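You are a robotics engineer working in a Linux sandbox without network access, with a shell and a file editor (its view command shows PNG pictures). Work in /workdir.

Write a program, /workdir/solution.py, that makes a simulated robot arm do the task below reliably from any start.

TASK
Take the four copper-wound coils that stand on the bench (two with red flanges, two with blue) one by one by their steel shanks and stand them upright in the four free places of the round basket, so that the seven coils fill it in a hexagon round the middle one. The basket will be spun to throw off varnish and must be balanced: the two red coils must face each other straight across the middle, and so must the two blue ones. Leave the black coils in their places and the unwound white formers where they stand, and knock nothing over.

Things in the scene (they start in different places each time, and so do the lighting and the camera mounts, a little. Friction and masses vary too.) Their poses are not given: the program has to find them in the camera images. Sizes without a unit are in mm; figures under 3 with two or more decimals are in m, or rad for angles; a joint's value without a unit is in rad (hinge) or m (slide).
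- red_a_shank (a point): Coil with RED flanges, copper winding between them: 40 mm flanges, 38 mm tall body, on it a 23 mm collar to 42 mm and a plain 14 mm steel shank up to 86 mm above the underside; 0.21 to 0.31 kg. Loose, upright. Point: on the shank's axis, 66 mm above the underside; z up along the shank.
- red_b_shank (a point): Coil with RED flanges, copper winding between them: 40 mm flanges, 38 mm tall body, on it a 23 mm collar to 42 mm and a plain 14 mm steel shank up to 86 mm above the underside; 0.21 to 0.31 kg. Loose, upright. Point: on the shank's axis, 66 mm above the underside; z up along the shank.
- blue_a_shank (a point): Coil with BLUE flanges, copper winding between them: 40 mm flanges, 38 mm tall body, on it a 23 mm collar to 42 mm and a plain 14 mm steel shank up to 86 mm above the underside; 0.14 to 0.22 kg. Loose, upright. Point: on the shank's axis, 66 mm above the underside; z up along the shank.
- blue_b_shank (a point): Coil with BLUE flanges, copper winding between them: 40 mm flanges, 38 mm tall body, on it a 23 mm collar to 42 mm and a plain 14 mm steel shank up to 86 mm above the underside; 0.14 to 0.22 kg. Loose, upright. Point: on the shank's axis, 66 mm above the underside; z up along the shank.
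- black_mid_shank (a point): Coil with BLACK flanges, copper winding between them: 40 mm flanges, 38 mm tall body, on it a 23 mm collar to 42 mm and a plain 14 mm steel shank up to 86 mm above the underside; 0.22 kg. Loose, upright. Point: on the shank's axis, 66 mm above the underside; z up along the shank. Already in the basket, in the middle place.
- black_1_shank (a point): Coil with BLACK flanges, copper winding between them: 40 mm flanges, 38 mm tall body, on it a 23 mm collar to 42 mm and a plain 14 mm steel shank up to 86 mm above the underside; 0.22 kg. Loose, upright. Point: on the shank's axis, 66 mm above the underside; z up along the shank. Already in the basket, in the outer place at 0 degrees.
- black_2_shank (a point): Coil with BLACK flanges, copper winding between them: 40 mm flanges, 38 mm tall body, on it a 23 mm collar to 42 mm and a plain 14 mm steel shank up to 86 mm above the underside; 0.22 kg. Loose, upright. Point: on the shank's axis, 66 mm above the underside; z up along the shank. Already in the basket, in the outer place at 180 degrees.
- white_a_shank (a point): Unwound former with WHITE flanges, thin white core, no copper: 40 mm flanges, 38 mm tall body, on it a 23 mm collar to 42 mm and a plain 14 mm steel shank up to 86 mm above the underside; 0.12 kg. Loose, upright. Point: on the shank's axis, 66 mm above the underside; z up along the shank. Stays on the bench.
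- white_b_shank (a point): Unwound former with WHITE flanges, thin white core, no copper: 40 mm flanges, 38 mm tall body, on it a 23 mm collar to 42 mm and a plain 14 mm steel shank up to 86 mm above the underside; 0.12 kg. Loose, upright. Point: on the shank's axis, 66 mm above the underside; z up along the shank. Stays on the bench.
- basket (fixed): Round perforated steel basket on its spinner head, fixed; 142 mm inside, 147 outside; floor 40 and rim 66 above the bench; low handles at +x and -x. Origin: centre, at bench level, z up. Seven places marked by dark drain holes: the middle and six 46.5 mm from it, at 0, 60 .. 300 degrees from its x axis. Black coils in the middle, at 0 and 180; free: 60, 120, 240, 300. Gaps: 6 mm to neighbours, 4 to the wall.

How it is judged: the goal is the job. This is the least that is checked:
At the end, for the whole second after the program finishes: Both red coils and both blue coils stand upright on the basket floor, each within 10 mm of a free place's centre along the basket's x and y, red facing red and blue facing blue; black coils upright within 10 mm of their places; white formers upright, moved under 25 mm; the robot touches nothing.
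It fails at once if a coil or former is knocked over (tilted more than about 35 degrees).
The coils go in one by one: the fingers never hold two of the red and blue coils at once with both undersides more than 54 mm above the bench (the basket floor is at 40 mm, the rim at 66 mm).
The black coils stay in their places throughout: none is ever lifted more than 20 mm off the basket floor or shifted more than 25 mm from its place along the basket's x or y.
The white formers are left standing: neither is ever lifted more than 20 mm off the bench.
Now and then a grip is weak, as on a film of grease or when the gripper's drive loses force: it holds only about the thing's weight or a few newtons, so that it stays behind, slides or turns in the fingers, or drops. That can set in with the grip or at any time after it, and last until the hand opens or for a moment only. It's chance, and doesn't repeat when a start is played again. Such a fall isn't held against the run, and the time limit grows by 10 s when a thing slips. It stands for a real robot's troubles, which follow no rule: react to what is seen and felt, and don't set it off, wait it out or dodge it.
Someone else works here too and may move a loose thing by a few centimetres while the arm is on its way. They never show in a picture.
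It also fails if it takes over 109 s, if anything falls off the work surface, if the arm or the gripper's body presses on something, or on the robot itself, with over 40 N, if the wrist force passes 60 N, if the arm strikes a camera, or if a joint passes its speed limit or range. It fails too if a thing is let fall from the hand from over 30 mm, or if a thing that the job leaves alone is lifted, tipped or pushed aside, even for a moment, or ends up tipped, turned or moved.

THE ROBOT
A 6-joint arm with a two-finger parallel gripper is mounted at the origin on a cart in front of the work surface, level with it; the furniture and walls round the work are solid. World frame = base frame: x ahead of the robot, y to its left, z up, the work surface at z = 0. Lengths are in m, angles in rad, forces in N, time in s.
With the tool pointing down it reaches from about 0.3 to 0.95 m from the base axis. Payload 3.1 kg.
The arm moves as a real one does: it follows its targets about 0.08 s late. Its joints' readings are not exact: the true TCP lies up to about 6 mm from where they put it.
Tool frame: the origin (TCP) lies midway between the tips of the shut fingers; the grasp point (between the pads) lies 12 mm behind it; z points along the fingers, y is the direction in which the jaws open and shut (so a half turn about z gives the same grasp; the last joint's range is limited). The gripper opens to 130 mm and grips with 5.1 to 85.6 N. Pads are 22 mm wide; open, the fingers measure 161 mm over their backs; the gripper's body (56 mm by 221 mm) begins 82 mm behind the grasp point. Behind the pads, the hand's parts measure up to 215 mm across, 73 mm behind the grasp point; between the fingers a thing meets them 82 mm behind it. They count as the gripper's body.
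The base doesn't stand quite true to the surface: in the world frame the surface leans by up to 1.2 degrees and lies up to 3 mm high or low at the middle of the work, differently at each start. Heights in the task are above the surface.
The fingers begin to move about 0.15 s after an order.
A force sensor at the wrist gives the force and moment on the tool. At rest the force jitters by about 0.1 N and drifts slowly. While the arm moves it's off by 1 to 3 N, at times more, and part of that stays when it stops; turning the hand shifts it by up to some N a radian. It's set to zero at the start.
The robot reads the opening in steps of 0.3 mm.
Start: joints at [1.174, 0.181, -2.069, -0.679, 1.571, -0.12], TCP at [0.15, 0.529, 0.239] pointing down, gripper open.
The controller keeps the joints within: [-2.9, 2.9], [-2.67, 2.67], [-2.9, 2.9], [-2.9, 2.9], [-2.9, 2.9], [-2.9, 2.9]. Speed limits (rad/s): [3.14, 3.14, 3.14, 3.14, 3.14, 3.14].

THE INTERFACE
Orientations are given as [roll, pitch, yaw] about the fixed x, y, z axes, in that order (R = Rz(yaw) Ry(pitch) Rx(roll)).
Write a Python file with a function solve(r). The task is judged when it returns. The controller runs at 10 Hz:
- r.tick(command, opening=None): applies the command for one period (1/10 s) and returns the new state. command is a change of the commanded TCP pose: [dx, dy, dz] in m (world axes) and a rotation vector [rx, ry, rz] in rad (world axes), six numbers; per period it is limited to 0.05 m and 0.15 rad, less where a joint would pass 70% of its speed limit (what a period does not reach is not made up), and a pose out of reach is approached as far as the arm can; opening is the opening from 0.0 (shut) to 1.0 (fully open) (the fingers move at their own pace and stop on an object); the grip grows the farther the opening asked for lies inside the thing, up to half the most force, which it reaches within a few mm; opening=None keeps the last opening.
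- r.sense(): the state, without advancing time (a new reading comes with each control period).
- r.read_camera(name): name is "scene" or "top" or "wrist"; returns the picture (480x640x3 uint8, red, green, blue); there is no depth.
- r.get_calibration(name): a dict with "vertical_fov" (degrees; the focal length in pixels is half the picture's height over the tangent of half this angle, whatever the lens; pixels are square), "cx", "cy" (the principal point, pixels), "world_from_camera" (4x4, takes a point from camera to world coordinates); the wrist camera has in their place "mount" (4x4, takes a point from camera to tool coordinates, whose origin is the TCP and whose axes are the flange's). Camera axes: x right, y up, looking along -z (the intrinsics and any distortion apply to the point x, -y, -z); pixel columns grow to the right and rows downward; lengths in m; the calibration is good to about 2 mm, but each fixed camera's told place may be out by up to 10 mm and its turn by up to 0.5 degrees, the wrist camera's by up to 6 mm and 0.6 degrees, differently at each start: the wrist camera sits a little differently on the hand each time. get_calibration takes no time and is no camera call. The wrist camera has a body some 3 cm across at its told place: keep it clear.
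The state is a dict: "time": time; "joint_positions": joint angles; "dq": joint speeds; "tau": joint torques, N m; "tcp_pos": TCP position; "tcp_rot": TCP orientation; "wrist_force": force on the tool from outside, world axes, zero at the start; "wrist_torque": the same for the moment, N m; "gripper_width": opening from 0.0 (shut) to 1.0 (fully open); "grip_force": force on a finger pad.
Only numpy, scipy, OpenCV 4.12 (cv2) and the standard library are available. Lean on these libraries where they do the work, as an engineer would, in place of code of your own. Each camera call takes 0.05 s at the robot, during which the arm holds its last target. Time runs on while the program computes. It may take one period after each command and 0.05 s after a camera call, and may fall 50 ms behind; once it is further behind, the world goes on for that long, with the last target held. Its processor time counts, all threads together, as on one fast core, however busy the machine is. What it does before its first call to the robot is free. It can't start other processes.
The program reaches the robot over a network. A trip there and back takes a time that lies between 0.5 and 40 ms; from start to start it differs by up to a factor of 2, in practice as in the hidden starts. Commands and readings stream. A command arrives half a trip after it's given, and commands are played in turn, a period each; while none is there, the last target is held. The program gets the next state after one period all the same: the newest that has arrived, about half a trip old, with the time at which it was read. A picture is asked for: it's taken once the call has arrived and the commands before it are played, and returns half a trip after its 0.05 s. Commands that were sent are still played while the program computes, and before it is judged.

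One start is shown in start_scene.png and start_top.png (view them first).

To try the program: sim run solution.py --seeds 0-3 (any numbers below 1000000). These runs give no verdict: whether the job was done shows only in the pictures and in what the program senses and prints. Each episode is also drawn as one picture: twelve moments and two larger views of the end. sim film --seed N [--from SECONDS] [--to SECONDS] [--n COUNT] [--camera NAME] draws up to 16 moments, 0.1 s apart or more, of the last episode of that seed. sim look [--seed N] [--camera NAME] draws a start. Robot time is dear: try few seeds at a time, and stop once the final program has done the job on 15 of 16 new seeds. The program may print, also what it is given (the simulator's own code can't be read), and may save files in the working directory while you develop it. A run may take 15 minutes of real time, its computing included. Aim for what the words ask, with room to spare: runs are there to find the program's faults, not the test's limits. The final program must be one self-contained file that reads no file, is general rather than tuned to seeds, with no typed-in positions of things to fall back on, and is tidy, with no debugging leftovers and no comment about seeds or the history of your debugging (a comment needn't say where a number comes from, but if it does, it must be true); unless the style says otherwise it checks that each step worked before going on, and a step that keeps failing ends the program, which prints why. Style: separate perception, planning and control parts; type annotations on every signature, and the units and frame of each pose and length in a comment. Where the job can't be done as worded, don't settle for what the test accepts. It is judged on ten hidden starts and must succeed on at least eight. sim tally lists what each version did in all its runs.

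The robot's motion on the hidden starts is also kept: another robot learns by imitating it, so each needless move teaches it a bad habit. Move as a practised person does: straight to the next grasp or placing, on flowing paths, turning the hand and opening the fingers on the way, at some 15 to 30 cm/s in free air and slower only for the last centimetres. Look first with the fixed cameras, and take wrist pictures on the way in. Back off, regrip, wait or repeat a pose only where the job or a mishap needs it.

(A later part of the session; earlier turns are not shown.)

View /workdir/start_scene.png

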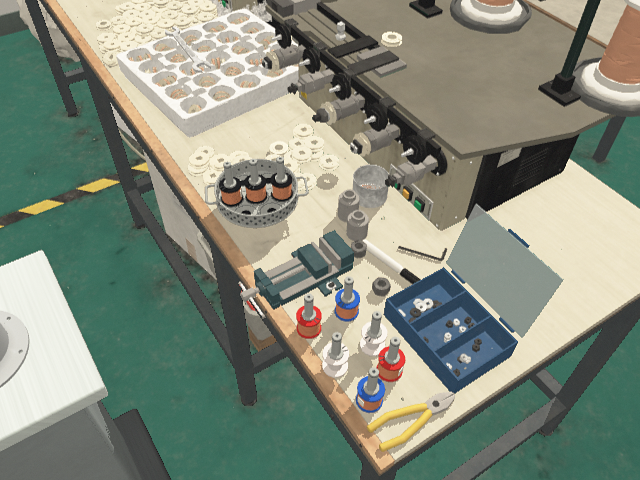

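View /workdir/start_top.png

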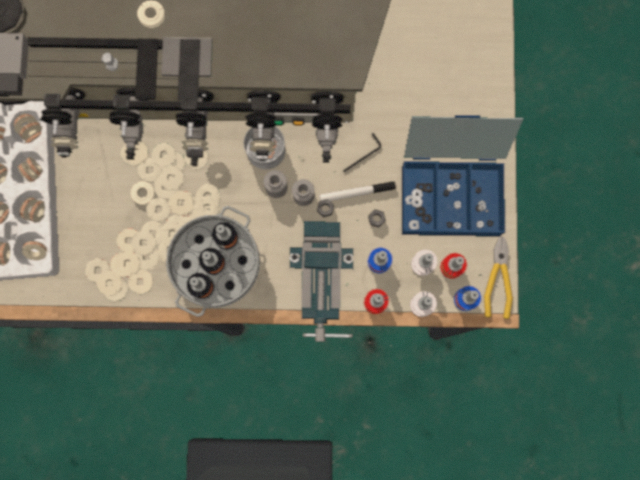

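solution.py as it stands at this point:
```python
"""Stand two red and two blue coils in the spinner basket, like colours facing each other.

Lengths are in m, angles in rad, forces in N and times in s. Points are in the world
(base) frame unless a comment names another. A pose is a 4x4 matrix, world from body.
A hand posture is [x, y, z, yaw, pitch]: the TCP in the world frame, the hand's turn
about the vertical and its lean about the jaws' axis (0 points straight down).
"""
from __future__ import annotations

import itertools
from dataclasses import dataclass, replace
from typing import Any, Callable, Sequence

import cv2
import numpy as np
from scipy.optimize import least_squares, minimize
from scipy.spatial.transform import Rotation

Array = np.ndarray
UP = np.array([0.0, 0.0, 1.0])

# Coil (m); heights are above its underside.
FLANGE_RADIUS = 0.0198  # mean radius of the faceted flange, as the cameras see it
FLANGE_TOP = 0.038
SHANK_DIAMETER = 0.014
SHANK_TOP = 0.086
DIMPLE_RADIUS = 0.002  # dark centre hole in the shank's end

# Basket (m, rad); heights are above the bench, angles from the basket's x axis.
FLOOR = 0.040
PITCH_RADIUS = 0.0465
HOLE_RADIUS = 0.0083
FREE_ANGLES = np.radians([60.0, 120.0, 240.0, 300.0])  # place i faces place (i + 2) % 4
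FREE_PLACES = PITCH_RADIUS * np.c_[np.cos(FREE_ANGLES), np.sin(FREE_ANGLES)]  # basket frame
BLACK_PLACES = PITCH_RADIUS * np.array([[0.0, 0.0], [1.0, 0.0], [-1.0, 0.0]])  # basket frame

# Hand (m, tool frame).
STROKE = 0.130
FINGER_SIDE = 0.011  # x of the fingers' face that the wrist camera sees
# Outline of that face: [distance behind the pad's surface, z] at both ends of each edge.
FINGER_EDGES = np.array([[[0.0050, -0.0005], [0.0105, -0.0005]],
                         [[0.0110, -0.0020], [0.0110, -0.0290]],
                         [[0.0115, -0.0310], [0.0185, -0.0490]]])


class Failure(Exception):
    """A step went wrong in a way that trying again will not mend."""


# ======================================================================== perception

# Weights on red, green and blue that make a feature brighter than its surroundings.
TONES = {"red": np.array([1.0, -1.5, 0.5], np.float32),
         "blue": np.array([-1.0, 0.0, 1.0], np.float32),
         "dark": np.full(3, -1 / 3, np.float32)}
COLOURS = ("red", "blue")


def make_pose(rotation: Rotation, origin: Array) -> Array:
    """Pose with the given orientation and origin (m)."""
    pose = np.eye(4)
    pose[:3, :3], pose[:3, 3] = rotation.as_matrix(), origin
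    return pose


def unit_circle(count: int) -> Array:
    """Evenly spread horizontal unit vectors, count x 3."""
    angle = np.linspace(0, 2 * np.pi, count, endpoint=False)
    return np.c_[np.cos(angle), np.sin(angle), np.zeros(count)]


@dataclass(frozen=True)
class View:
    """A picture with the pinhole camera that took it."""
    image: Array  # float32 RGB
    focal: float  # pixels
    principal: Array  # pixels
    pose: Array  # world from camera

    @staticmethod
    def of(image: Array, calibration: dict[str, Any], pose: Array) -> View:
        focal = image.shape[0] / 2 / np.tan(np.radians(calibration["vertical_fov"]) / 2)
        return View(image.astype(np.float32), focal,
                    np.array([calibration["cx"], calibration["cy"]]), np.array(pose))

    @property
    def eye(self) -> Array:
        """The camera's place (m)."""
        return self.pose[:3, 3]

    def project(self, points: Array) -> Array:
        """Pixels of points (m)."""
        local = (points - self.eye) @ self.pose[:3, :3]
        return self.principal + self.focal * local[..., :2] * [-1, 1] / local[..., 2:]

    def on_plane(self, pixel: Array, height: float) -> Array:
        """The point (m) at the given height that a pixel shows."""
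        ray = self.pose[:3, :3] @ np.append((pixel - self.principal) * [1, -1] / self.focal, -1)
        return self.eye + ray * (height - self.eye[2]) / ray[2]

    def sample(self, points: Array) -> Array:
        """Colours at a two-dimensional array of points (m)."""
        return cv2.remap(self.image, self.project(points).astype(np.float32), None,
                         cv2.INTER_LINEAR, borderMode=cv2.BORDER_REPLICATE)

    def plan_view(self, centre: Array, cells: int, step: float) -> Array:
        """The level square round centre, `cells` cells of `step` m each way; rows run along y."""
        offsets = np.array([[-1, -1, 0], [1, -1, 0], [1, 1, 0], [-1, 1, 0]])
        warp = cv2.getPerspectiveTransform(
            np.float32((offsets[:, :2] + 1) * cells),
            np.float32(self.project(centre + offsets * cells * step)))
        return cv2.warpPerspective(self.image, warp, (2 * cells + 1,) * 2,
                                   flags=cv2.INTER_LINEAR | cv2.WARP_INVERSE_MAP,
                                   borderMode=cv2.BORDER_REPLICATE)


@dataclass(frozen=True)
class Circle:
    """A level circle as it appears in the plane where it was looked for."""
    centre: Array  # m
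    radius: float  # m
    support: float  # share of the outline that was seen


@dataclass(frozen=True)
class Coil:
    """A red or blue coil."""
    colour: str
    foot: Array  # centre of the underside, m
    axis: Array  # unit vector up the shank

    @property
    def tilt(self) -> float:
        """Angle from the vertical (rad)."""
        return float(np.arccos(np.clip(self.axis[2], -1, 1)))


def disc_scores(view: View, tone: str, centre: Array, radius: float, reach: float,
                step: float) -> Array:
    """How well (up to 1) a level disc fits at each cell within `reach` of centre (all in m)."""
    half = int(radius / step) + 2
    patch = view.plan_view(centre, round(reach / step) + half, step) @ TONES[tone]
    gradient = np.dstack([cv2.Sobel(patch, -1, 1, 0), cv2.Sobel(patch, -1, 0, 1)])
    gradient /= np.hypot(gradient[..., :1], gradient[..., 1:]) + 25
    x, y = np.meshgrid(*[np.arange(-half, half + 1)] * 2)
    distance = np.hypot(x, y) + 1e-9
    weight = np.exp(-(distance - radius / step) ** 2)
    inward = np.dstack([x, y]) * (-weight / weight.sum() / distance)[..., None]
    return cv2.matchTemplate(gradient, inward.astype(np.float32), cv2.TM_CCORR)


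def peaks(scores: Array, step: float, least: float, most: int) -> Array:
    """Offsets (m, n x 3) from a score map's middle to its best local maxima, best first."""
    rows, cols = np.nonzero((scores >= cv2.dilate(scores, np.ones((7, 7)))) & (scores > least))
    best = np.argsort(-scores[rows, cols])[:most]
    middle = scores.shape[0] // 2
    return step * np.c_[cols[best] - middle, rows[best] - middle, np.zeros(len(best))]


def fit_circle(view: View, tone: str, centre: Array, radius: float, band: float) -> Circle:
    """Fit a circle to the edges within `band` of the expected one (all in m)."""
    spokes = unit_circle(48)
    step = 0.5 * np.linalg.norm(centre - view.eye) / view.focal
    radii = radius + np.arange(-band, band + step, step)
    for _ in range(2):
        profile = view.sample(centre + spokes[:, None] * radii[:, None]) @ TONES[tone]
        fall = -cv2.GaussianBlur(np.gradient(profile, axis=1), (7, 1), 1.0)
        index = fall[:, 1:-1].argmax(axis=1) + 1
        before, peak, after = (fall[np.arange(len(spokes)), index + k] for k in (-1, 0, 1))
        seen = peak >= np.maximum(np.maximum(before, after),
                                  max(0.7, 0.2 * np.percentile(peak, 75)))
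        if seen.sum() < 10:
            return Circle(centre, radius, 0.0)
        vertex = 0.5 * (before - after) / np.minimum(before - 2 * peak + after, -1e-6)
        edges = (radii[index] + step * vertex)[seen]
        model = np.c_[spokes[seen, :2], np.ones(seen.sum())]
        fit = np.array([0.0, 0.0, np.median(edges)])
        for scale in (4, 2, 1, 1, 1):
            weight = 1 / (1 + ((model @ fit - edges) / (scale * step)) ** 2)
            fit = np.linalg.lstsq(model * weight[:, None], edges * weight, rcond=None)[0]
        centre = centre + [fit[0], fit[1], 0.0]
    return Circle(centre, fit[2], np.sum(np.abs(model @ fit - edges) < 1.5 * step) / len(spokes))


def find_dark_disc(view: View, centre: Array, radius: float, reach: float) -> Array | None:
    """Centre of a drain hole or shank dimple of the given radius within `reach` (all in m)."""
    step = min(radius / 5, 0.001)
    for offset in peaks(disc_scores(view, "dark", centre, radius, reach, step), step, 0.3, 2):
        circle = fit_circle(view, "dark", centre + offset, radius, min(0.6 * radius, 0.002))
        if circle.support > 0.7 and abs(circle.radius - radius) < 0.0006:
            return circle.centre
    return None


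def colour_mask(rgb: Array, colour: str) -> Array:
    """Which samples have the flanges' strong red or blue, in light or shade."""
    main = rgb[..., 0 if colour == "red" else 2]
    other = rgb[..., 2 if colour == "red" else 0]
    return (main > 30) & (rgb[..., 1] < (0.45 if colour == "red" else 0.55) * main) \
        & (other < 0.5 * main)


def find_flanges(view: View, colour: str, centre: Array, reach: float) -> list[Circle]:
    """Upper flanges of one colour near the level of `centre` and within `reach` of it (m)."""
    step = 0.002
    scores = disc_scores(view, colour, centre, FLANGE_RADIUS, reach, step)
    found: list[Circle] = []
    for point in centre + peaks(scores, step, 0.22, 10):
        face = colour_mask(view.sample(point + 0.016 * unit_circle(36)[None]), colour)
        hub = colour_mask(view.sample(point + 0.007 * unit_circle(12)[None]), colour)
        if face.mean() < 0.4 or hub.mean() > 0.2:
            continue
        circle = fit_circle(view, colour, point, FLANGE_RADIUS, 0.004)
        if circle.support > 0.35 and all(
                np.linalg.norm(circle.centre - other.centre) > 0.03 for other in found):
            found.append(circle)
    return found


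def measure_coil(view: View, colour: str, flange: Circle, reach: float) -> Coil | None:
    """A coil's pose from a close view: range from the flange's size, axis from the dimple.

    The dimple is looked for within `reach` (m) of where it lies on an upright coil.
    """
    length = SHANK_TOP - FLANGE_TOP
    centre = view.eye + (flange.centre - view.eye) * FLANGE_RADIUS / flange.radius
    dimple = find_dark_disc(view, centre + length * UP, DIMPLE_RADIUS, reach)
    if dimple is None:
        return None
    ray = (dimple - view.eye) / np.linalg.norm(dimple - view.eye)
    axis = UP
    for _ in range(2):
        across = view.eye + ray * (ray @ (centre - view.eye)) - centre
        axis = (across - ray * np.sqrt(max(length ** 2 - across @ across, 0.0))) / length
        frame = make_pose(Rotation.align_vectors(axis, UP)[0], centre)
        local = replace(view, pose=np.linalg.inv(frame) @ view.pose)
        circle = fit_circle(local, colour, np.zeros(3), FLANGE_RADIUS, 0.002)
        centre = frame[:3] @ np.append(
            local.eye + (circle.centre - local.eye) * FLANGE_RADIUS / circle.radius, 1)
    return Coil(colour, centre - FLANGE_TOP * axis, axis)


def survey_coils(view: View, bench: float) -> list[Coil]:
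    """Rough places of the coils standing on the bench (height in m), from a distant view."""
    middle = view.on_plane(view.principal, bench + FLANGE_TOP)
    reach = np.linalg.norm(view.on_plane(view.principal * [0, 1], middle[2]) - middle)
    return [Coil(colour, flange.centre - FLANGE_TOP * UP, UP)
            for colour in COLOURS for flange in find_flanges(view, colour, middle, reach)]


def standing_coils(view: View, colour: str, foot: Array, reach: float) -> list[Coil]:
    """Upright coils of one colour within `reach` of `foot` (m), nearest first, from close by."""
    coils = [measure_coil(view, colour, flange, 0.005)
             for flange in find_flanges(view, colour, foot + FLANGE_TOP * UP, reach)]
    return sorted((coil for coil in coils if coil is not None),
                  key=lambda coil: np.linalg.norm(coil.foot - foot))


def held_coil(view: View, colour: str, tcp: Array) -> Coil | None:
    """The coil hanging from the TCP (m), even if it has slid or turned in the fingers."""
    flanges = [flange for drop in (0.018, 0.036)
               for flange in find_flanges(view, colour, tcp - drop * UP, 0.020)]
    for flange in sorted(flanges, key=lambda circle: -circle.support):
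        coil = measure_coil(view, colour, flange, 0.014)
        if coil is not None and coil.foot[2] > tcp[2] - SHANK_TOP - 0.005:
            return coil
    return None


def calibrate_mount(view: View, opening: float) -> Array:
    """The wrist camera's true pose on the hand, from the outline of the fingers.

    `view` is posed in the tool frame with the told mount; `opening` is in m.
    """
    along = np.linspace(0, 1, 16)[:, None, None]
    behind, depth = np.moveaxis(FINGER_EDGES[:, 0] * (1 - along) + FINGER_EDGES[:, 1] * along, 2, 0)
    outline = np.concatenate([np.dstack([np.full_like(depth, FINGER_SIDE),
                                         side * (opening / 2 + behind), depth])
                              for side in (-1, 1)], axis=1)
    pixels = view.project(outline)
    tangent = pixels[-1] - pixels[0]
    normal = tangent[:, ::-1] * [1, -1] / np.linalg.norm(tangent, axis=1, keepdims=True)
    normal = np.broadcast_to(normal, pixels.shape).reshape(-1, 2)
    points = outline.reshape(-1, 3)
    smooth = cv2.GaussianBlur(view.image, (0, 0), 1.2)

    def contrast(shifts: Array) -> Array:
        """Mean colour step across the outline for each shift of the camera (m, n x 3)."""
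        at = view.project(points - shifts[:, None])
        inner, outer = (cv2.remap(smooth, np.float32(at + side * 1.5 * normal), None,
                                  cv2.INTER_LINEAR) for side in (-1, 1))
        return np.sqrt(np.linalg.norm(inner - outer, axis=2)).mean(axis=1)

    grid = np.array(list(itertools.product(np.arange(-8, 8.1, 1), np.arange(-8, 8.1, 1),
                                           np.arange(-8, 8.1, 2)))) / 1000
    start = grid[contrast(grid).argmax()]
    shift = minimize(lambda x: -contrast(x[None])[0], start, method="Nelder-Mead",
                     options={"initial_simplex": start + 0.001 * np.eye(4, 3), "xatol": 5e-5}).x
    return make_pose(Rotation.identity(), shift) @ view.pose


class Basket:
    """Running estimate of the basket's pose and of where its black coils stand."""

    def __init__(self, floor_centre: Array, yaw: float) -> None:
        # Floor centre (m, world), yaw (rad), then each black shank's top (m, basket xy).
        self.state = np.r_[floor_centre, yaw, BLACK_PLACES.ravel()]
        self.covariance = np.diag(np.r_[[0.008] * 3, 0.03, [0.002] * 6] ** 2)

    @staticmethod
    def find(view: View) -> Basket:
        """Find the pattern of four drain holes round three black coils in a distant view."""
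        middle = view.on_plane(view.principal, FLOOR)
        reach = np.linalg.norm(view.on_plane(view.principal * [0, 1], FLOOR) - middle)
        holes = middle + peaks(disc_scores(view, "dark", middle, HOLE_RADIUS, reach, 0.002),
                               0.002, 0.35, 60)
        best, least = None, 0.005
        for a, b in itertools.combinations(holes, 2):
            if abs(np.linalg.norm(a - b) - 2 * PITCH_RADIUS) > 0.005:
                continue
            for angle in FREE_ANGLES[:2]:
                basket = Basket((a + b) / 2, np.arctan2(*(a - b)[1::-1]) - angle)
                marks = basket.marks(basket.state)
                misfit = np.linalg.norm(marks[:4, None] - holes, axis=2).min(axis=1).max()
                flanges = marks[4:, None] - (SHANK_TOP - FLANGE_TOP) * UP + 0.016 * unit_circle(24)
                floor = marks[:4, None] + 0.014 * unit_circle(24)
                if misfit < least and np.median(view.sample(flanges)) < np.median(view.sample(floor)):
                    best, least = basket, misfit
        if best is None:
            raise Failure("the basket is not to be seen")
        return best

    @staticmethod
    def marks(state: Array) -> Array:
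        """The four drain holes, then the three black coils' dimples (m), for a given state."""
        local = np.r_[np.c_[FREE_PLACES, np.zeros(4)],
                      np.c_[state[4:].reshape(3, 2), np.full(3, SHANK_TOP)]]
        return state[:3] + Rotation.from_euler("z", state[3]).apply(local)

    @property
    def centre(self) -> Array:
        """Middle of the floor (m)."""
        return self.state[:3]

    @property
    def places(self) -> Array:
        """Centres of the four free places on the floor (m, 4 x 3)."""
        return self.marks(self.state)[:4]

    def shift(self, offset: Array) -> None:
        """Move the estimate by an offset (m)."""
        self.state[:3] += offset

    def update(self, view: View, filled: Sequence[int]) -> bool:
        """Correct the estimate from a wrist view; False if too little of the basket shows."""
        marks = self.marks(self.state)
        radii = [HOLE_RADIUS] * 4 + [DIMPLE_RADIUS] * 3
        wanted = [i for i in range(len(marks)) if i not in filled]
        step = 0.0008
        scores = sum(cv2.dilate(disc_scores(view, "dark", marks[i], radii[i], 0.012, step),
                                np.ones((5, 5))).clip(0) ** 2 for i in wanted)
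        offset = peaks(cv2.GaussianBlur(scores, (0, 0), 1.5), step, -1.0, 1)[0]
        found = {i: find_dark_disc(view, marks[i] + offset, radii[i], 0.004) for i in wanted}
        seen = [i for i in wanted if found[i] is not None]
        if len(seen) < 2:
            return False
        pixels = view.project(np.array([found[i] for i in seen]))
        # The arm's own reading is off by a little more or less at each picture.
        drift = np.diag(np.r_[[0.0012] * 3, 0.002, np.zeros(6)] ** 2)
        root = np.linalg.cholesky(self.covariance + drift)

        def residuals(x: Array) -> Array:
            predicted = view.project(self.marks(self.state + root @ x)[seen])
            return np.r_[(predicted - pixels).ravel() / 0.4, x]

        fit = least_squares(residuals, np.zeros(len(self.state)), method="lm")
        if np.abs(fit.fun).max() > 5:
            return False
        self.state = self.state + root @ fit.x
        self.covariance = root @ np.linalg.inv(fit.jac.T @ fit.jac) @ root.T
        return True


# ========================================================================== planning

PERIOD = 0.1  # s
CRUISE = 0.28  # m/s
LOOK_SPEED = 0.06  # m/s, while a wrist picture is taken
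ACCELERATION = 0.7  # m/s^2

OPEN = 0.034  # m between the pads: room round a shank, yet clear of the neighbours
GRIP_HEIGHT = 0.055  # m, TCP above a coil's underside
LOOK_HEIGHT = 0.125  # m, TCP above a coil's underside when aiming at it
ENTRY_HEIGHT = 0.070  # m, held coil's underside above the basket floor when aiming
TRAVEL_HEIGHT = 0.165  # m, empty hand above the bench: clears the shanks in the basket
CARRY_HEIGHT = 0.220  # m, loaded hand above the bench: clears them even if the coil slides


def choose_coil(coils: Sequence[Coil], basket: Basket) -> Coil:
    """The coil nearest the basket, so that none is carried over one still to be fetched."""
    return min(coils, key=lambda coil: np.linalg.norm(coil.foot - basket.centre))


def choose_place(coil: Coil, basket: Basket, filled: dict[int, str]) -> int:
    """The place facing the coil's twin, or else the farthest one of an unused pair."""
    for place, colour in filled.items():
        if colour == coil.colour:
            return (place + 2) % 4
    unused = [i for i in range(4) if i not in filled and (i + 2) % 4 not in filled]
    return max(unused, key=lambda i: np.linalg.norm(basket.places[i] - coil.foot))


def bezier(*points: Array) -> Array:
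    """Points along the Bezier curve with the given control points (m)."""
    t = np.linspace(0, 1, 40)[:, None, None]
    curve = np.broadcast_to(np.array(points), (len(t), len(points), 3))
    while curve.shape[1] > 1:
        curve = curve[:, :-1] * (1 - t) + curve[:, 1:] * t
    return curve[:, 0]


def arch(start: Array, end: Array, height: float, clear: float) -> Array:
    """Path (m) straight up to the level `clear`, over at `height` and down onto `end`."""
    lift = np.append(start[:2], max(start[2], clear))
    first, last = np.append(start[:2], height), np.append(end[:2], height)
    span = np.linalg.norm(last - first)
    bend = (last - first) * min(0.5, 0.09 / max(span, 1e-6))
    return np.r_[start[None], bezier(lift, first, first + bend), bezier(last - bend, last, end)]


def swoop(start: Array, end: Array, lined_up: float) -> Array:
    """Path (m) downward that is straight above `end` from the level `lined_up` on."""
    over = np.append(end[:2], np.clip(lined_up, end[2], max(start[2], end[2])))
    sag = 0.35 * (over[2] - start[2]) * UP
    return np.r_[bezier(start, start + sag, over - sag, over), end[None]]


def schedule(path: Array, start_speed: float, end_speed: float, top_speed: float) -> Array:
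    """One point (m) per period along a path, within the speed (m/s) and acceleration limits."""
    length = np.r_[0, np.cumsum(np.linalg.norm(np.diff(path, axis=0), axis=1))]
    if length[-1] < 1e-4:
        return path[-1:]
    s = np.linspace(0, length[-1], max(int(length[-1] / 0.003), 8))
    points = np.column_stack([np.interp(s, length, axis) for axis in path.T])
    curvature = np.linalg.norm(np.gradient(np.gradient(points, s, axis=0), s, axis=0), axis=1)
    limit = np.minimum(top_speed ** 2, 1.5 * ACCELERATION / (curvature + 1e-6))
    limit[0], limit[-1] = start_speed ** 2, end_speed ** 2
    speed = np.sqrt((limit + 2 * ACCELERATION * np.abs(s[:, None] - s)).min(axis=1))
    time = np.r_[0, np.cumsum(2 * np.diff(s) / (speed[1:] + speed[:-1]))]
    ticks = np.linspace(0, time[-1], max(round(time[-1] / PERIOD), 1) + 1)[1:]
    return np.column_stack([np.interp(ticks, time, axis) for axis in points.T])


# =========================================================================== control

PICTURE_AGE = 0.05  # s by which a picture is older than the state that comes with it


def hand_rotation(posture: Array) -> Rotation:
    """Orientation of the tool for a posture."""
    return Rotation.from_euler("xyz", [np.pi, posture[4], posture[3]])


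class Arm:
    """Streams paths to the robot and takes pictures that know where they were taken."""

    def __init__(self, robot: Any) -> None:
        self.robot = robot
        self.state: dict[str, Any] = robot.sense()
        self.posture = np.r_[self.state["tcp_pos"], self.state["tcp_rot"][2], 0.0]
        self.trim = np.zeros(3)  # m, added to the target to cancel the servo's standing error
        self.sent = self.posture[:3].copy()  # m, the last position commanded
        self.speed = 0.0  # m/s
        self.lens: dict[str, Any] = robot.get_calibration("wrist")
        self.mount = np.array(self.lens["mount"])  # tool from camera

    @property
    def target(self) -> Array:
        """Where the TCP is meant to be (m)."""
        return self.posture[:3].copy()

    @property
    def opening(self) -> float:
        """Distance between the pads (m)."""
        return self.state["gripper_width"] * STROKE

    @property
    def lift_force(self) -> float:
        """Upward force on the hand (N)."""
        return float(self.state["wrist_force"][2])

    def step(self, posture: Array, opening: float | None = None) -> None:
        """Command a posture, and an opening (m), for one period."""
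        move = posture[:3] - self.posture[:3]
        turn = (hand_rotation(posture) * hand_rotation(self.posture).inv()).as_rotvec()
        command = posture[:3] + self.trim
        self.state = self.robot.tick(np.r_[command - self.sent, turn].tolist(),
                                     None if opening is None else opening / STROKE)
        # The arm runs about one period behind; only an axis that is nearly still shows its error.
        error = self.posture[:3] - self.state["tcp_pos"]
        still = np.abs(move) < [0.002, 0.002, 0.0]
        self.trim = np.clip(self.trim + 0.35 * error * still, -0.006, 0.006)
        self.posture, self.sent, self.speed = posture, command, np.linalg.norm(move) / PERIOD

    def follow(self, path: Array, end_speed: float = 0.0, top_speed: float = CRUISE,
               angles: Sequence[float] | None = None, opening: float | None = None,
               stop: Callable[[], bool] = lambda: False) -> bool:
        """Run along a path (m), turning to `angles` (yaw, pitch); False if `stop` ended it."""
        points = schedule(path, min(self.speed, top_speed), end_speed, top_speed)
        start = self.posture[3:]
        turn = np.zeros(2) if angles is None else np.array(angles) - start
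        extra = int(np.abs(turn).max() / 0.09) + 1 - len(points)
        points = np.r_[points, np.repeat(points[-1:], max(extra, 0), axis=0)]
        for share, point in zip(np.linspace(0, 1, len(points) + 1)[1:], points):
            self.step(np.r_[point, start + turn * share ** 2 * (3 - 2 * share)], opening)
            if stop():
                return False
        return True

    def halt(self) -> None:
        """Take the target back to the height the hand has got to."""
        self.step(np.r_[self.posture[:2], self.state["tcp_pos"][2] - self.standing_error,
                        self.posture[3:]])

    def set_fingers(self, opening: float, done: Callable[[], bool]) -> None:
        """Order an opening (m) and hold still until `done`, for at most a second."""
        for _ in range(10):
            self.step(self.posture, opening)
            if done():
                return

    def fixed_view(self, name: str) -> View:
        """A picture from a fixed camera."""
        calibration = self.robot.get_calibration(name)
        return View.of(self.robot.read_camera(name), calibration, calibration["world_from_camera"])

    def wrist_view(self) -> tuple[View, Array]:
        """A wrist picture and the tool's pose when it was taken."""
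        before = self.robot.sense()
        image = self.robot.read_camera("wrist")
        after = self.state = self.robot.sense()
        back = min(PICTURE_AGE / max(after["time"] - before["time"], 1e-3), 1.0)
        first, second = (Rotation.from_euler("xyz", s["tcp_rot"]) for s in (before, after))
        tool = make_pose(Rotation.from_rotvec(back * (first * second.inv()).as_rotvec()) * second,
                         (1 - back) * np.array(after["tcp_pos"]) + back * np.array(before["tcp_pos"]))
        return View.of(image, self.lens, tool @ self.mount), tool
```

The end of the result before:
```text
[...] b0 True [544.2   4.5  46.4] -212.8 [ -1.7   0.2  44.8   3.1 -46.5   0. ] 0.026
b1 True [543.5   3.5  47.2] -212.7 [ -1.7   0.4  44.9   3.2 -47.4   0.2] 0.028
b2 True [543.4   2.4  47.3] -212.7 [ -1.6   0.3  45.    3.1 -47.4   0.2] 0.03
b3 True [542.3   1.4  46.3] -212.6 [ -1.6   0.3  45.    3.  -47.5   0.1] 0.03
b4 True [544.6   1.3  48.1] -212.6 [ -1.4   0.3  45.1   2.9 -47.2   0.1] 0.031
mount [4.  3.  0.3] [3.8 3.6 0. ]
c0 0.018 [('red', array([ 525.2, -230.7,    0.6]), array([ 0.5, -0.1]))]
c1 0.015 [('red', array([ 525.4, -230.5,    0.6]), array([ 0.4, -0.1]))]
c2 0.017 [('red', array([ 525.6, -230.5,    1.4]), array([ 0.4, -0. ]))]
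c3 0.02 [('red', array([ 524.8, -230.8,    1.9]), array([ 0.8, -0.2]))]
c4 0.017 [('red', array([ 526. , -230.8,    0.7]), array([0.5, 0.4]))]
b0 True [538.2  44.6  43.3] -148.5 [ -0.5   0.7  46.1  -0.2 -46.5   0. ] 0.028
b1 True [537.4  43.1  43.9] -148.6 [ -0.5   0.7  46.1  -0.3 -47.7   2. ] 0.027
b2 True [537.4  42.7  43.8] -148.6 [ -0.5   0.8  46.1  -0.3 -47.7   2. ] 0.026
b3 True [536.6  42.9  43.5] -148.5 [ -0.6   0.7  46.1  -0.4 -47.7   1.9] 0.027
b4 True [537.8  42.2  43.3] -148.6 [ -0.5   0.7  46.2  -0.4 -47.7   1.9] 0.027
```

```bash
cd /workdir; cat > t2.py <<'E'
from solution import *
import pickle,glob,time
np.set_printoptions(precision=2,suppress=True,linewidth=200)
def pose_of(s): return make_pose(Rotation.from_euler('xyz',s['tcp_rot']),s['tcp_pos'])
def show(v,c,reach):
  for col in COLOURS:
    sc=disc_scores(v,col,c,FLANGE_RADIUS,reach,.002)
    for p in c+peaks(sc,.002,.22,5):
        s=v.sample(p+0.016 * unit_circle(36)[None]); ci=fit_circle(v,col,p,FLANGE_RADIUS,.004)
        k=np.round((p-c)/.002).astype(int)+sc.shape[0]//2
        print('  ',col,(p*1e3).round(),sc[k[1],k[0]].round(2),np.median(s[0],0),colour_mask(s,col).mean().round(2),round(ci.support,2),round(ci.radius*1e3,1))
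for f in sorted(glob.glob('d/probe*')):
    o=pickle.load(open(f,'rb'));c,im=o['top'];v=View.of(im,c,c['world_from_camera']);print(f);show(v,np.array([.5,-.2,.038]),.4)
for f in sorted(glob.glob('d/p2*')):
    cal,log,pics=pickle.load(open(f,'rb'));c=cal['wrist']
    for tag,n,im,a,s,_ in pics:
        if n=='wrist' and tag=='c1':
            print(f);show(View.of(im,c,pose_of(s)@c['mount']),np.append(s['tcp_pos'][:2],.04),.15)
E
python3 t2.py
```

```text
d/probe_1799224267021.pkl
   red [ 468. -366.   38.] 0.88 [199.08  43.29  39.35] 0.86 0.96 19.4
   red [ 540. -374.   38.] 0.84 [194.51  50.61  46.17] 0.83 0.94 19.4
   red [ 382. -228.   38.] 0.4 [50.88 81.86 71.16] 0.0 0.46 18.9
   red [ 440. -452.   38.] 0.38 [188.68 152.05 112.93] 0.0 0.25 20.0
   red [430.  62.  38.] 0.38 [190.71 150.08 111.32] 0.0 0.46 19.6
   blue [ 470. -306.   38.] 0.9 [ 53.5   97.95 192.61] 0.94 0.85 19.5
   blue [ 530. -246.   38.] 0.9 [ 54.72 100.1  188.66] 0.78 0.88 19.4
   blue [ 480. -230.   38.] 0.6 [233.6  231.71 227.22] 0.0 0.83 21.2
   blue [ 594. -294.   38.] 0.54 [ 57.79  81.59 105.75] 0.0 0.38 18.7
   blue [658. -64.  38.] 0.51 [97.7  92.79 89.39] 0.0 0.6 19.3
d/probe_1799224267233.pkl
   red [ 516. -214.   38.] 0.91 [211.41  53.96  46.96] 1.0 1.0 19.7
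   red [ 516. -364.   38.] 0.88 [218.84  52.7   44.7 ] 0.83 0.94 19.4
   red [416.   8.  38.] 0.42 [172.9  134.01  97.02] 0.0 0.42 21.3
   red [ 416. -332.   38.] 0.42 [174.62 133.42  93.56] 0.0 0.38 20.2
   red [212.  58.  38.] 0.4 [79.3  81.9  83.51] 0.0 0.29 19.0
   blue [ 468. -360.   38.] 0.91 [ 55.33 107.9  194.84] 0.5 0.98 19.5
   blue [ 526. -288.   38.] 0.91 [ 55.98 108.19 195.09] 0.53 1.0 19.4
   blue [ 444. -220.   38.] 0.62 [147.99 149.35 142.62] 0.0 0.6 20.2
   blue [ 630. -100.   38.] 0.55 [138.77 132.72 123.58] 0.0 0.52 20.2
   blue [ 460. -296.   38.] 0.54 [180.45 180.96 166.77] 0.0 0.54 20.0
d/probe_1799224267679.pkl
   red [ 472. -384.   38.] 0.9 [205.29  56.01  51.78] 0.86 0.96 19.4
   red [ 526. -382.   38.] 0.88 [202.57  56.65  54.29] 0.86 0.92 19.3
   red [418. -16.  38.] 0.39 [125.33 108.64  95.04] 0.0 0.33 19.5
   red [ 420. -354.   38.] 0.39 [169.42 131.32  98.2 ] 0.0 0.35 20.2
   red [424.  32.  38.] 0.38 [163.39 133.89 107.25] 0.0 0.29 19.4
   blue [ 454. -304.   38.] 0.92 [ 72.03 115.   196.16] 0.0 0.83 19.8
   blue [ 520. -242.   38.] 0.91 [ 71.84 113.82 194.71] 0.0 0.96 19.5
   blue [ 460. -242.   38.] 0.69 [235.65 235.04 230.56] 0.0 0.88 20.8
   blue [ 532. -304.   38.] 0.6 [224.1  223.03 218.88] 0.0 0.73 20.9
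   blue [ 638. -120.   38.] 0.55 [153.71 148.24 146.46] 0.0 0.58 20.3
d/probe_1799224268205.pkl
   red [ 528. -304.   38.] 0.89 [198.65  47.32  42.45] 0.92 0.88 19.5
   red [ 472. -382.   38.] 0.89 [200.34  46.44  42.99] 0.89 0.94 19.4
   red [ 424. -338.   38.] 0.4 [150.85 118.75  88.24] 0.0 0.46 21.5
   red [432. 100.  38.] 0.38 [177.97 144.28 110.09] 0.0 0.35 19.0
   red [432. 130.  38.] 0.38 [172.17 138.69 106.81] 0.0 0.27 18.4
   blue [ 476. -238.   38.] 0.91 [ 48.85  94.74 181.09] 0.89 0.9 19.9
   blue [ 536. -370.   38.] 0.89 [ 43.37  91.18 177.62] 0.67 0.92 19.4
   blue [ 458. -316.   38.] 0.67 [219.51 219.04 213.22] 0.0 0.75 21.2
   blue [ 536. -234.   38.] 0.57 [208.11 208.21 202.68] 0.0 0.56 20.8
   blue [ 590. -298.   38.] 0.53 [ 52.95  77.91 102.88] 0.0 0.33 19.1
d/p2_1799224365219.pkl
   red [ 518. -309.   40.] 0.66 [81.63 20.75 19.81] 0.81 0.69 19.8
   red [ 464. -389.   40.] 0.38 [78.74 64.12 66.13] 0.42 0.42 20.1
   red [ 456. -445.   40.] 0.37 [155.19 129.52 102.94] 0.0 0.25 19.5
   red [ 476. -245.   40.] 0.31 [71.14 72.22 73.9 ] 0.0 0.25 19.3
   red [ 532. -369.   40.] 0.28 [64.02 48.14 66.32] 0.0 0.25 18.8
   blue [ 526. -375.   40.] 0.71 [18.63 37.33 74.97] 0.78 0.83 19.9
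   blue [ 466. -243.   40.] 0.58 [ 40.98  75.92 151.35] 0.64 0.6 20.2
   blue [ 480. -247.   40.] 0.43 [45.83 65.24 72.62] 0.31 0.58 17.9
   blue [ 418. -297.   40.] 0.42 [36.95 67.96 61.36] 0.0 0.17 19.9
   blue [ 528. -239.   40.] 0.42 [97.93 99.05 97.41] 0.0 0.48 20.1
d/p2_1799224365562.pkl
   red [ 522. -227.   40.] 0.71 [178.29  62.76  56.72] 0.81 0.81 19.7
   red [ 528. -361.   40.] 0.46 [96.37 58.89 50.55] 0.25 0.58 17.8
   red [ 482. -359.   40.] 0.3 [85.14 68.76 69.82] 0.0 0.58 16.7
   red [ 452. -205.   40.] 0.28 [95.72 88.95 78.16] 0.0 0.19 18.5
   red [ 536. -293.   40.] 0.24 [80.01 76.16 76.27] 0.0 0.35 18.1
   blue [ 532. -303.   40.] 0.76 [ 62.12  87.41 151.2 ] 0.0 0.85 19.8
   blue [ 484. -357.   40.] 0.44 [76.66 63.57 84.27] 0.06 0.54 17.6
   blue [ 632. -117.   40.] 0.43 [80.1  75.83 69.98] 0.0 0.4 20.9
   blue [ 590. -289.   40.] 0.4 [56.51 71.81 90.55] 0.0 0.21 18.6
   blue [ 538. -291.   40.] 0.35 [67.14 73.13 88.69] 0.0 0.58 17.7
```

```bash
cd /workdir; python3 - <<'E'
s=open('solution.py').read()
a=s.index('    main = rgb[..., 0 if');b=s.index('def find_flanges')
s=s[:a]+'''    red, green, blue = np.moveaxis(rgb, -1, 0)
    if colour == "red":
        return (red > 25) & (green < 0.55 * red) & (np.abs(green - blue) < 0.13 * red)
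    return (blue > 25) & (green < 0.7 * blue) & (red < 0.6 * blue)


'''+s[b:]
s=s.replace('''            for colour in COLOURS for flange in find_flanges(view, colour, middle, reach)]''','''            for colour in COLOURS for flange in find_flanges(view, colour, middle, reach)
            if flange.support > 0.6]''')
s=s.replace("[0.002, 0.002, 0.0]","[0.002, 0.002, 0.0003]")
a=s.index('    def halt(');b=s.index('    def set_fingers')
s=s[:a]+s[b:]
s=s.replace('''        self.trim = np.clip(self.trim + 0.35 * error * still, -0.006, 0.006)
''','''        if free:
            self.trim = np.clip(self.trim + 0.3 * error * still, -0.006, 0.006)
''').replace('''opening: float | None = None) -> None:
        """Command a posture, and an opening (m), for one period."""''','''opening: float | None = None, free: bool = True) -> None:
        """Command a posture and an opening (m) for one period; `free` if nothing is touched."""''').replace("self.step(self.posture, opening)","self.step(self.posture, opening, free=False)")
s+='''

class Job:
    """The sequence of picks and placings, with a check after each."""

    def __init__(self, robot: Any) -> None:
        self.arm = Arm(robot)
        top = self.arm.fixed_view("top")
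        fingers = View.of(robot.read_camera("wrist"), self.arm.lens, self.arm.mount)
        self.arm.mount = calibrate_mount(fingers, self.arm.opening)
        self.basket = Basket.find(top)
        self.waiting = survey_coils(top, 0.0)
        self.filled: dict[int, str] = {}
        self.anchored = False
        if sorted(coil.colour for coil in self.waiting) != ["blue", "blue", "red", "red"]:
            raise Failure("two red and two blue coils are not to be seen on the bench")

    @property
    def bench(self) -> float:
        return self.basket.centre[2] - FLOOR

    def aim(self, coil: Coil) -> Coil:
        arm = self.arm
        height = LOOK_HEIGHT + (0 if self.anchored else 0.045)
        arm.follow(arch(arm.target, coil.foot + height * UP, max(self.bench + TRAVEL_HEIGHT, arm.target[2] - 0.02),
                        arm.target[2]), LOOK_SPEED, angles=(0, 0), opening=OPEN)
        for _ in range(4):
            view, tool = arm.wrist_view()
            seen = standing_coils(view, coil.colour, coil.foot, 0.08)
            if not seen:
                raise Failure("coil not seen")
            offset = seen[0].foot - coil.foot
            print("aim", round(arm.state["time"], 2), offset * 1e3, np.degrees(seen[0].axis[:2]))
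            if not self.anchored:
                self.anchored = True
                self.basket.shift(offset)
                self.waiting = [replace(c, foot=c.foot + offset) for c in self.waiting]
            coil = seen[0]
            if np.linalg.norm(coil.foot[:2] - tool[:2, 3]) < 0.008:
                return coil
            end = coil.foot + (LOOK_HEIGHT - 0.01) * UP
            arm.follow(swoop(arm.target, end, end[2]), LOOK_SPEED)
        raise Failure("no aim")

    def grasp(self, coil: Coil) -> None:
        arm = self.arm
        arm.follow(swoop(arm.target, coil.foot + GRIP_HEIGHT * UP, coil.foot[2] + SHANK_TOP + 0.004), top_speed=0.12)
        arm.set_fingers(0.0, lambda: arm.state["grip_force"] > 20)
        print("grip", arm.opening, arm.state["grip_force"], (arm.state["tcp_pos"] - arm.target) * 1e3)

    def place(self, coil: Coil, place: int) -> None:
        arm = self.arm
        lost = lambda: arm.opening < 0.009
        end = self.basket.places[place] + (ENTRY_HEIGHT + GRIP_HEIGHT + (0 if self.filled else 0.025)) * UP
        if not arm.follow(arch(arm.target, end, self.bench + CARRY_HEIGHT, coil.foot[2] + 0.13), LOOK_SPEED, stop=lost):
            raise Failure("lost")
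        for k in range(3):
            view, tool = arm.wrist_view()
            ok = self.basket.update(view, list(self.filled))
            held = held_coil(view, coil.colour, tool[:3, 3])
            hang = held.foot - tool[:3, 3]
            goal = self.basket.places[place] - hang
            print("entry", round(arm.state["time"], 2), ok, hang * 1e3, np.degrees(held.axis[:2]), (goal - tool[:3, 3]) * 1e3, self.basket.state * 1e3)
            if np.linalg.norm(goal[:2] - tool[:2, 3]) < 0.004:
                break
            end = goal + (ENTRY_HEIGHT - 0.01) * UP
            arm.follow(swoop(arm.target, end, end[2]), LOOK_SPEED)
        arm.follow(swoop(arm.target, goal + 0.004 * UP, goal[2] + 0.050), 0.02, top_speed=0.10)
        rest = arm.lift_force
        arm.follow(np.array([arm.target, goal - 0.005 * UP]), 0.015, top_speed=0.015, stop=lambda: arm.lift_force > rest + 3)
        print("down", (arm.state["tcp_pos"] - goal) * 1e3, arm.lift_force - rest)
        arm.set_fingers(OPEN, lambda: arm.opening > OPEN - 0.010)
        arm.follow(np.array([arm.target, self.basket.places[place] * [1, 1, 1] + 0.11 * UP]), 0.1)
        view, tool = arm.wrist_view()
        seen = standing_coils(view, coil.colour, self.basket.places[place], 0.02)
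        print("placed", [((c.foot - self.basket.places[place]) * 1e3, np.degrees(c.axis[:2])) for c in seen])
        self.filled[place] = coil.colour

    def run(self) -> None:
        while self.waiting:
            coil = choose_coil(self.waiting, self.basket)
            self.waiting = [c for c in self.waiting if c is not coil]
            coil = self.aim(coil)
            self.grasp(coil)
            self.place(coil, choose_place(coil, self.basket, self.filled))


def solve(r: Any) -> None:
    """Do the job, or print why it cannot be finished."""
    try:
        Job(r).run()
    except Failure as failure:
        print(f"Stopped: {failure}")
'''
open('solution.py','w').write(s)
E
cat > rec.txt <<'E'

import pickle as _pk, time as _tm, traceback as _tb
class _Rec:
    def __init__(s,r): s.r=r; s.log=[]; s.pics=[]; s.cal={n:r.get_calibration(n) for n in ("scene","top","wrist")}
    def sense(s): return s.r.sense()
    def get_calibration(s,n): return s.r.get_calibration(n)
    def tick(s,c,o=None):
        st=s.r.tick(c,o); s.log.append((c,o,st)); return st
    def read_camera(s,n):
        a=s.r.sense(); im=s.r.read_camera(n); s.pics.append((n,im,a,s.r.sense(),len(s.log))); return im
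_solve=solve
def solve(r):
    np.set_printoptions(precision=1,suppress=True,linewidth=200)
    R=_Rec(r)
    try: _solve(R)
    except Exception: _tb.print_exc()
    f=f"d/r_{int(_tm.time()*1000)%10**8}.pkl"; print(f); _pk.dump((R.cal,R.log,R.pics),open(f,"wb"))
E
cat > go.sh <<'E'
cat solution.py rec.txt > dev.py; sim run dev.py --seeds $1
E
sh go.sh 0-2
```

```text
seed 0: ran (32.21 s, 0.16 s of it while the program computed)
  peaks (forces smoothed over 0.04 s; joint_speed as a share of its limit): {'wrist_N': 9.74, 'joint_speed': 0.31}
  printed:
    aim 3.79 [-3.3 -1.9  2.2] [-0.9 -1.2]
    grip 0.013209387942936036 43.00479700206779 [-0.8 -1.6  2.1]
    entry 7.08 True [  2.4   1.5 -56.8] [-2.4 -0.9] [ -5.    0.7 -96.6] [  542.6     1.4    46.8 -3710.2    -1.6     0.2    46.5     0.    -47.4     0.2]
    entry 7.36 True [  2.2   1.6 -57.8] [-2.6 -1.1] [ -2.   -0.8 -69.2] [  543.5     1.6    47.3 -3711.1    -1.5     0.3    46.5     0.    -47.4     0.2]
    down [-0.1 -0.3 -2.2] 1.1876694750591419
    placed [(array([ 0.5, -0.2, -1.3]), array([-1.5, -1.3]))]
    aim 11.12 [-0.1  0.5  0.3] [-1.  -1.1]
    grip 0.013209387942936036 43.006149814173114 [-1.3 -1.8 -1. ]
    entry 14.31 False [  2.2   1.5 -54.4] [-2.1 -0.9] [ -3.3   0.8 -79. ] [  543.5     1.6    47.3 -3711.1    -1.5     0.3    46.5     0.    -47.4     0.2]
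    down [ 0.9  0.1 -1.9] 8.92665894735028
    placed [(array([1.3, 0.6, 0.7]), array([-0.8, -1.2]))]
    aim 18.38 [-0.3  0.4 -0.5] [-1.2 -1.1]
    grip 0.013209387942936036 43.00750454014633 [-1.6 -1.8 -1.5]
    entry 21.56 True [  2.6   1.4 -56.1] [-3.1 -1. ] [ -3.5   0.9 -76.5] [  541.9     1.6    48.1 -3710.5    -1.5     0.3    45.3     2.8   -47.3     0.2]
    down [-0.2 -0.3 -3.5] 0.03269632223426733
    placed [(array([-0.4, -0.5, -2.6]), array([-1.5, -1.2]))]
    aim 25.43 [-0.2  0.1 -0.5] [-1. -1.]
    grip 0.013209387942936036 43.004549475735985 [-1.5 -1.5 -1.1]
    entry 28.71 True [  2.    1.6 -58.5] [-3.3 -1.4] [ -2.5   1.5 -75.1] [  542.4     2.1    48.  -3710.6    -1.5     0.3    45.3     2.8   -47.3     0.2]
    down [-0.1  0.4 -2.9] -0.6531658213835536
    placed [(array([-0.5,  0.4, -1.2]), array([-0.9, -1.2]))]
    d/r_24768085.pkl
seed 1: ran (15.87 s, 0.12 s of it while the program computed)
  peaks (forces smoothed over 0.04 s; joint_speed as a share of its limit): {'wrist_N': 6.3, 'joint_speed': 0.27}
  printed:
    Traceback (most recent call last):
      File "/workdir/dev.py", line 651, in solve
        try: _solve(R)
             ~~~~~~^^^
      File "/workdir/dev.py", line 634, in solve
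        Job(r).run()
        ~~~~~~~~~~^^
      File "/workdir/dev.py", line 628, in run
        self.place(coil, choose_place(coil, self.basket, self.filled))
        ~~~~~~~~~~^^^^^^^^^^^^^^^^^^^^^^^^^^^^^^^^^^^^^^^^^^^^^^^^^^^^
      File "/workdir/dev.py", line 604, in place
        hang = held.foot - tool[:3, 3]
               ^^^^^^^^^
    AttributeError: 'NoneType' object has no attribute 'foot'
    aim 3.74 [  8.2 -16.7   0.1] [ 0.6 -0. ]
    aim 4.22 [ 0.1 -0.5  0.7] [0.3 0.1]
    grip 0.012922227335480903 42.83218125812709 [0.1 0.2 1.5]
    entry 7.21 True [  0.6   0.8 -55. ] [ 0.2 -0.4] [  2.3   2.1 -99.3] [  538.     42.4    43.  -2593.     -0.5     0.8    46.3    -0.3   -47.7     1.9]
    down [-0.   0.4 -1.2] 10.949980733366637
    placed [(array([ 1.2,  0.2, -1.1]), array([ 0.1, -0. ]))]
    aim 11.28 [-0.6 -0.4  1.1] [0.4 0.1]
    grip 0.013209387942936036 42.74325929582119 [ 0.4  1.  -1.1]
    d/r_24741725.pkl
seed 2: ran (32.2 s, 0.12 s of it while the program computed)
  peaks (forces smoothed over 0.04 s; joint_speed as a share of its limit): {'wrist_N': 7.98, 'joint_speed': 0.28}; upsets: ['red_a was moved 19 mm at 4.1 s']
  printed:
    aim 3.85 [-6.4 -7.3 -3.2] [-1.4 -0.6]
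    aim 4.33 [0.5 0.3 2.4] [-1.5 -0.5]
    grip 0.013209387942936036 42.68370006233454 [-0.9 -1.6  1.3]
    entry 7.21 True [  0.8  -0.2 -61.7] [-2.7 -0.3] [  0.4   3.6 -88.4] [ 524.2    0.9   43.9 -486.3   -0.1   -0.2   45.6   -0.5  -46.5    0. ]
    down [-0.1  0.3 -3.2] 3.022958282057476
    placed [(array([1.4, 0.2, 1.2]), array([-1.6, -0.7]))]
    aim 11.07 [0.3 0.3 2. ] [-1.1 -0.4]
    grip 0.013209387942936036 42.72811163216829 [-0.8 -0.6 -0.3]
    entry 14.05 True [  1.    0.7 -57.9] [-2.8 -1. ] [ -2.5   1.6 -73.9] [ 523.5    0.7   43.7 -486.5   -0.1   -0.2   45.5   -0.5  -46.9   -0.4]
    down [-0.   0.4 -3.6] 0.1825752957106137
    placed [(array([ 0.8, -0.6, -0.2]), array([-1.6, -0.4]))]
    aim 17.81 [16.1 -9.  -1.4] [-1.2 -0.5]
    aim 18.09 [1.5 0.1 0.2] [-1.5 -0.4]
    grip 0.013209387942936036 42.72993491962552 [-1.7 -0.7 -1. ]
    entry 21.48 True [  0.5   0.2 -51.7] [-1.5 -0.5] [ -0.9   2.3 -80.8] [ 523.9    0.5   43.9 -486.7   -0.1   -0.2   45.5   -0.5  -46.9   -0.4]
    down [ 0.7  0.4 -0.5] 5.705896346471173
    placed [(array([ 1.7,  0.1, -0.2]), array([-1.4, -0.5]))]
    aim 25.43 [-0.5  0.4 -1.5] [-1.4 -0.5]
    grip 0.013209387942936036 42.72546764463186 [-1.5 -1.5 -1.5]
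    entry 28.72 True [  1.1   0.7 -52.7] [-2. -1.] [ -3.1   1.6 -79.6] [ 523.7    1.    44.2 -486.5   -0.1   -0.2   45.5   -0.5  -47.    -0.4]
    down [-0.3  0.3 -3.5] 1.3343155721557292
    placed [(array([ 0.9, -0.6, -1.8]), array([-1.2, -0.5]))]
    d/r_24799538.pkl
seed 0 drawn, picture: /workdir/pics/film_9_0.png
seed 1 drawn, picture: /workdir/pics/film_9_1.png
seed 2 drawn, picture: /workdir/pics/film_9_2.png
3 run
```

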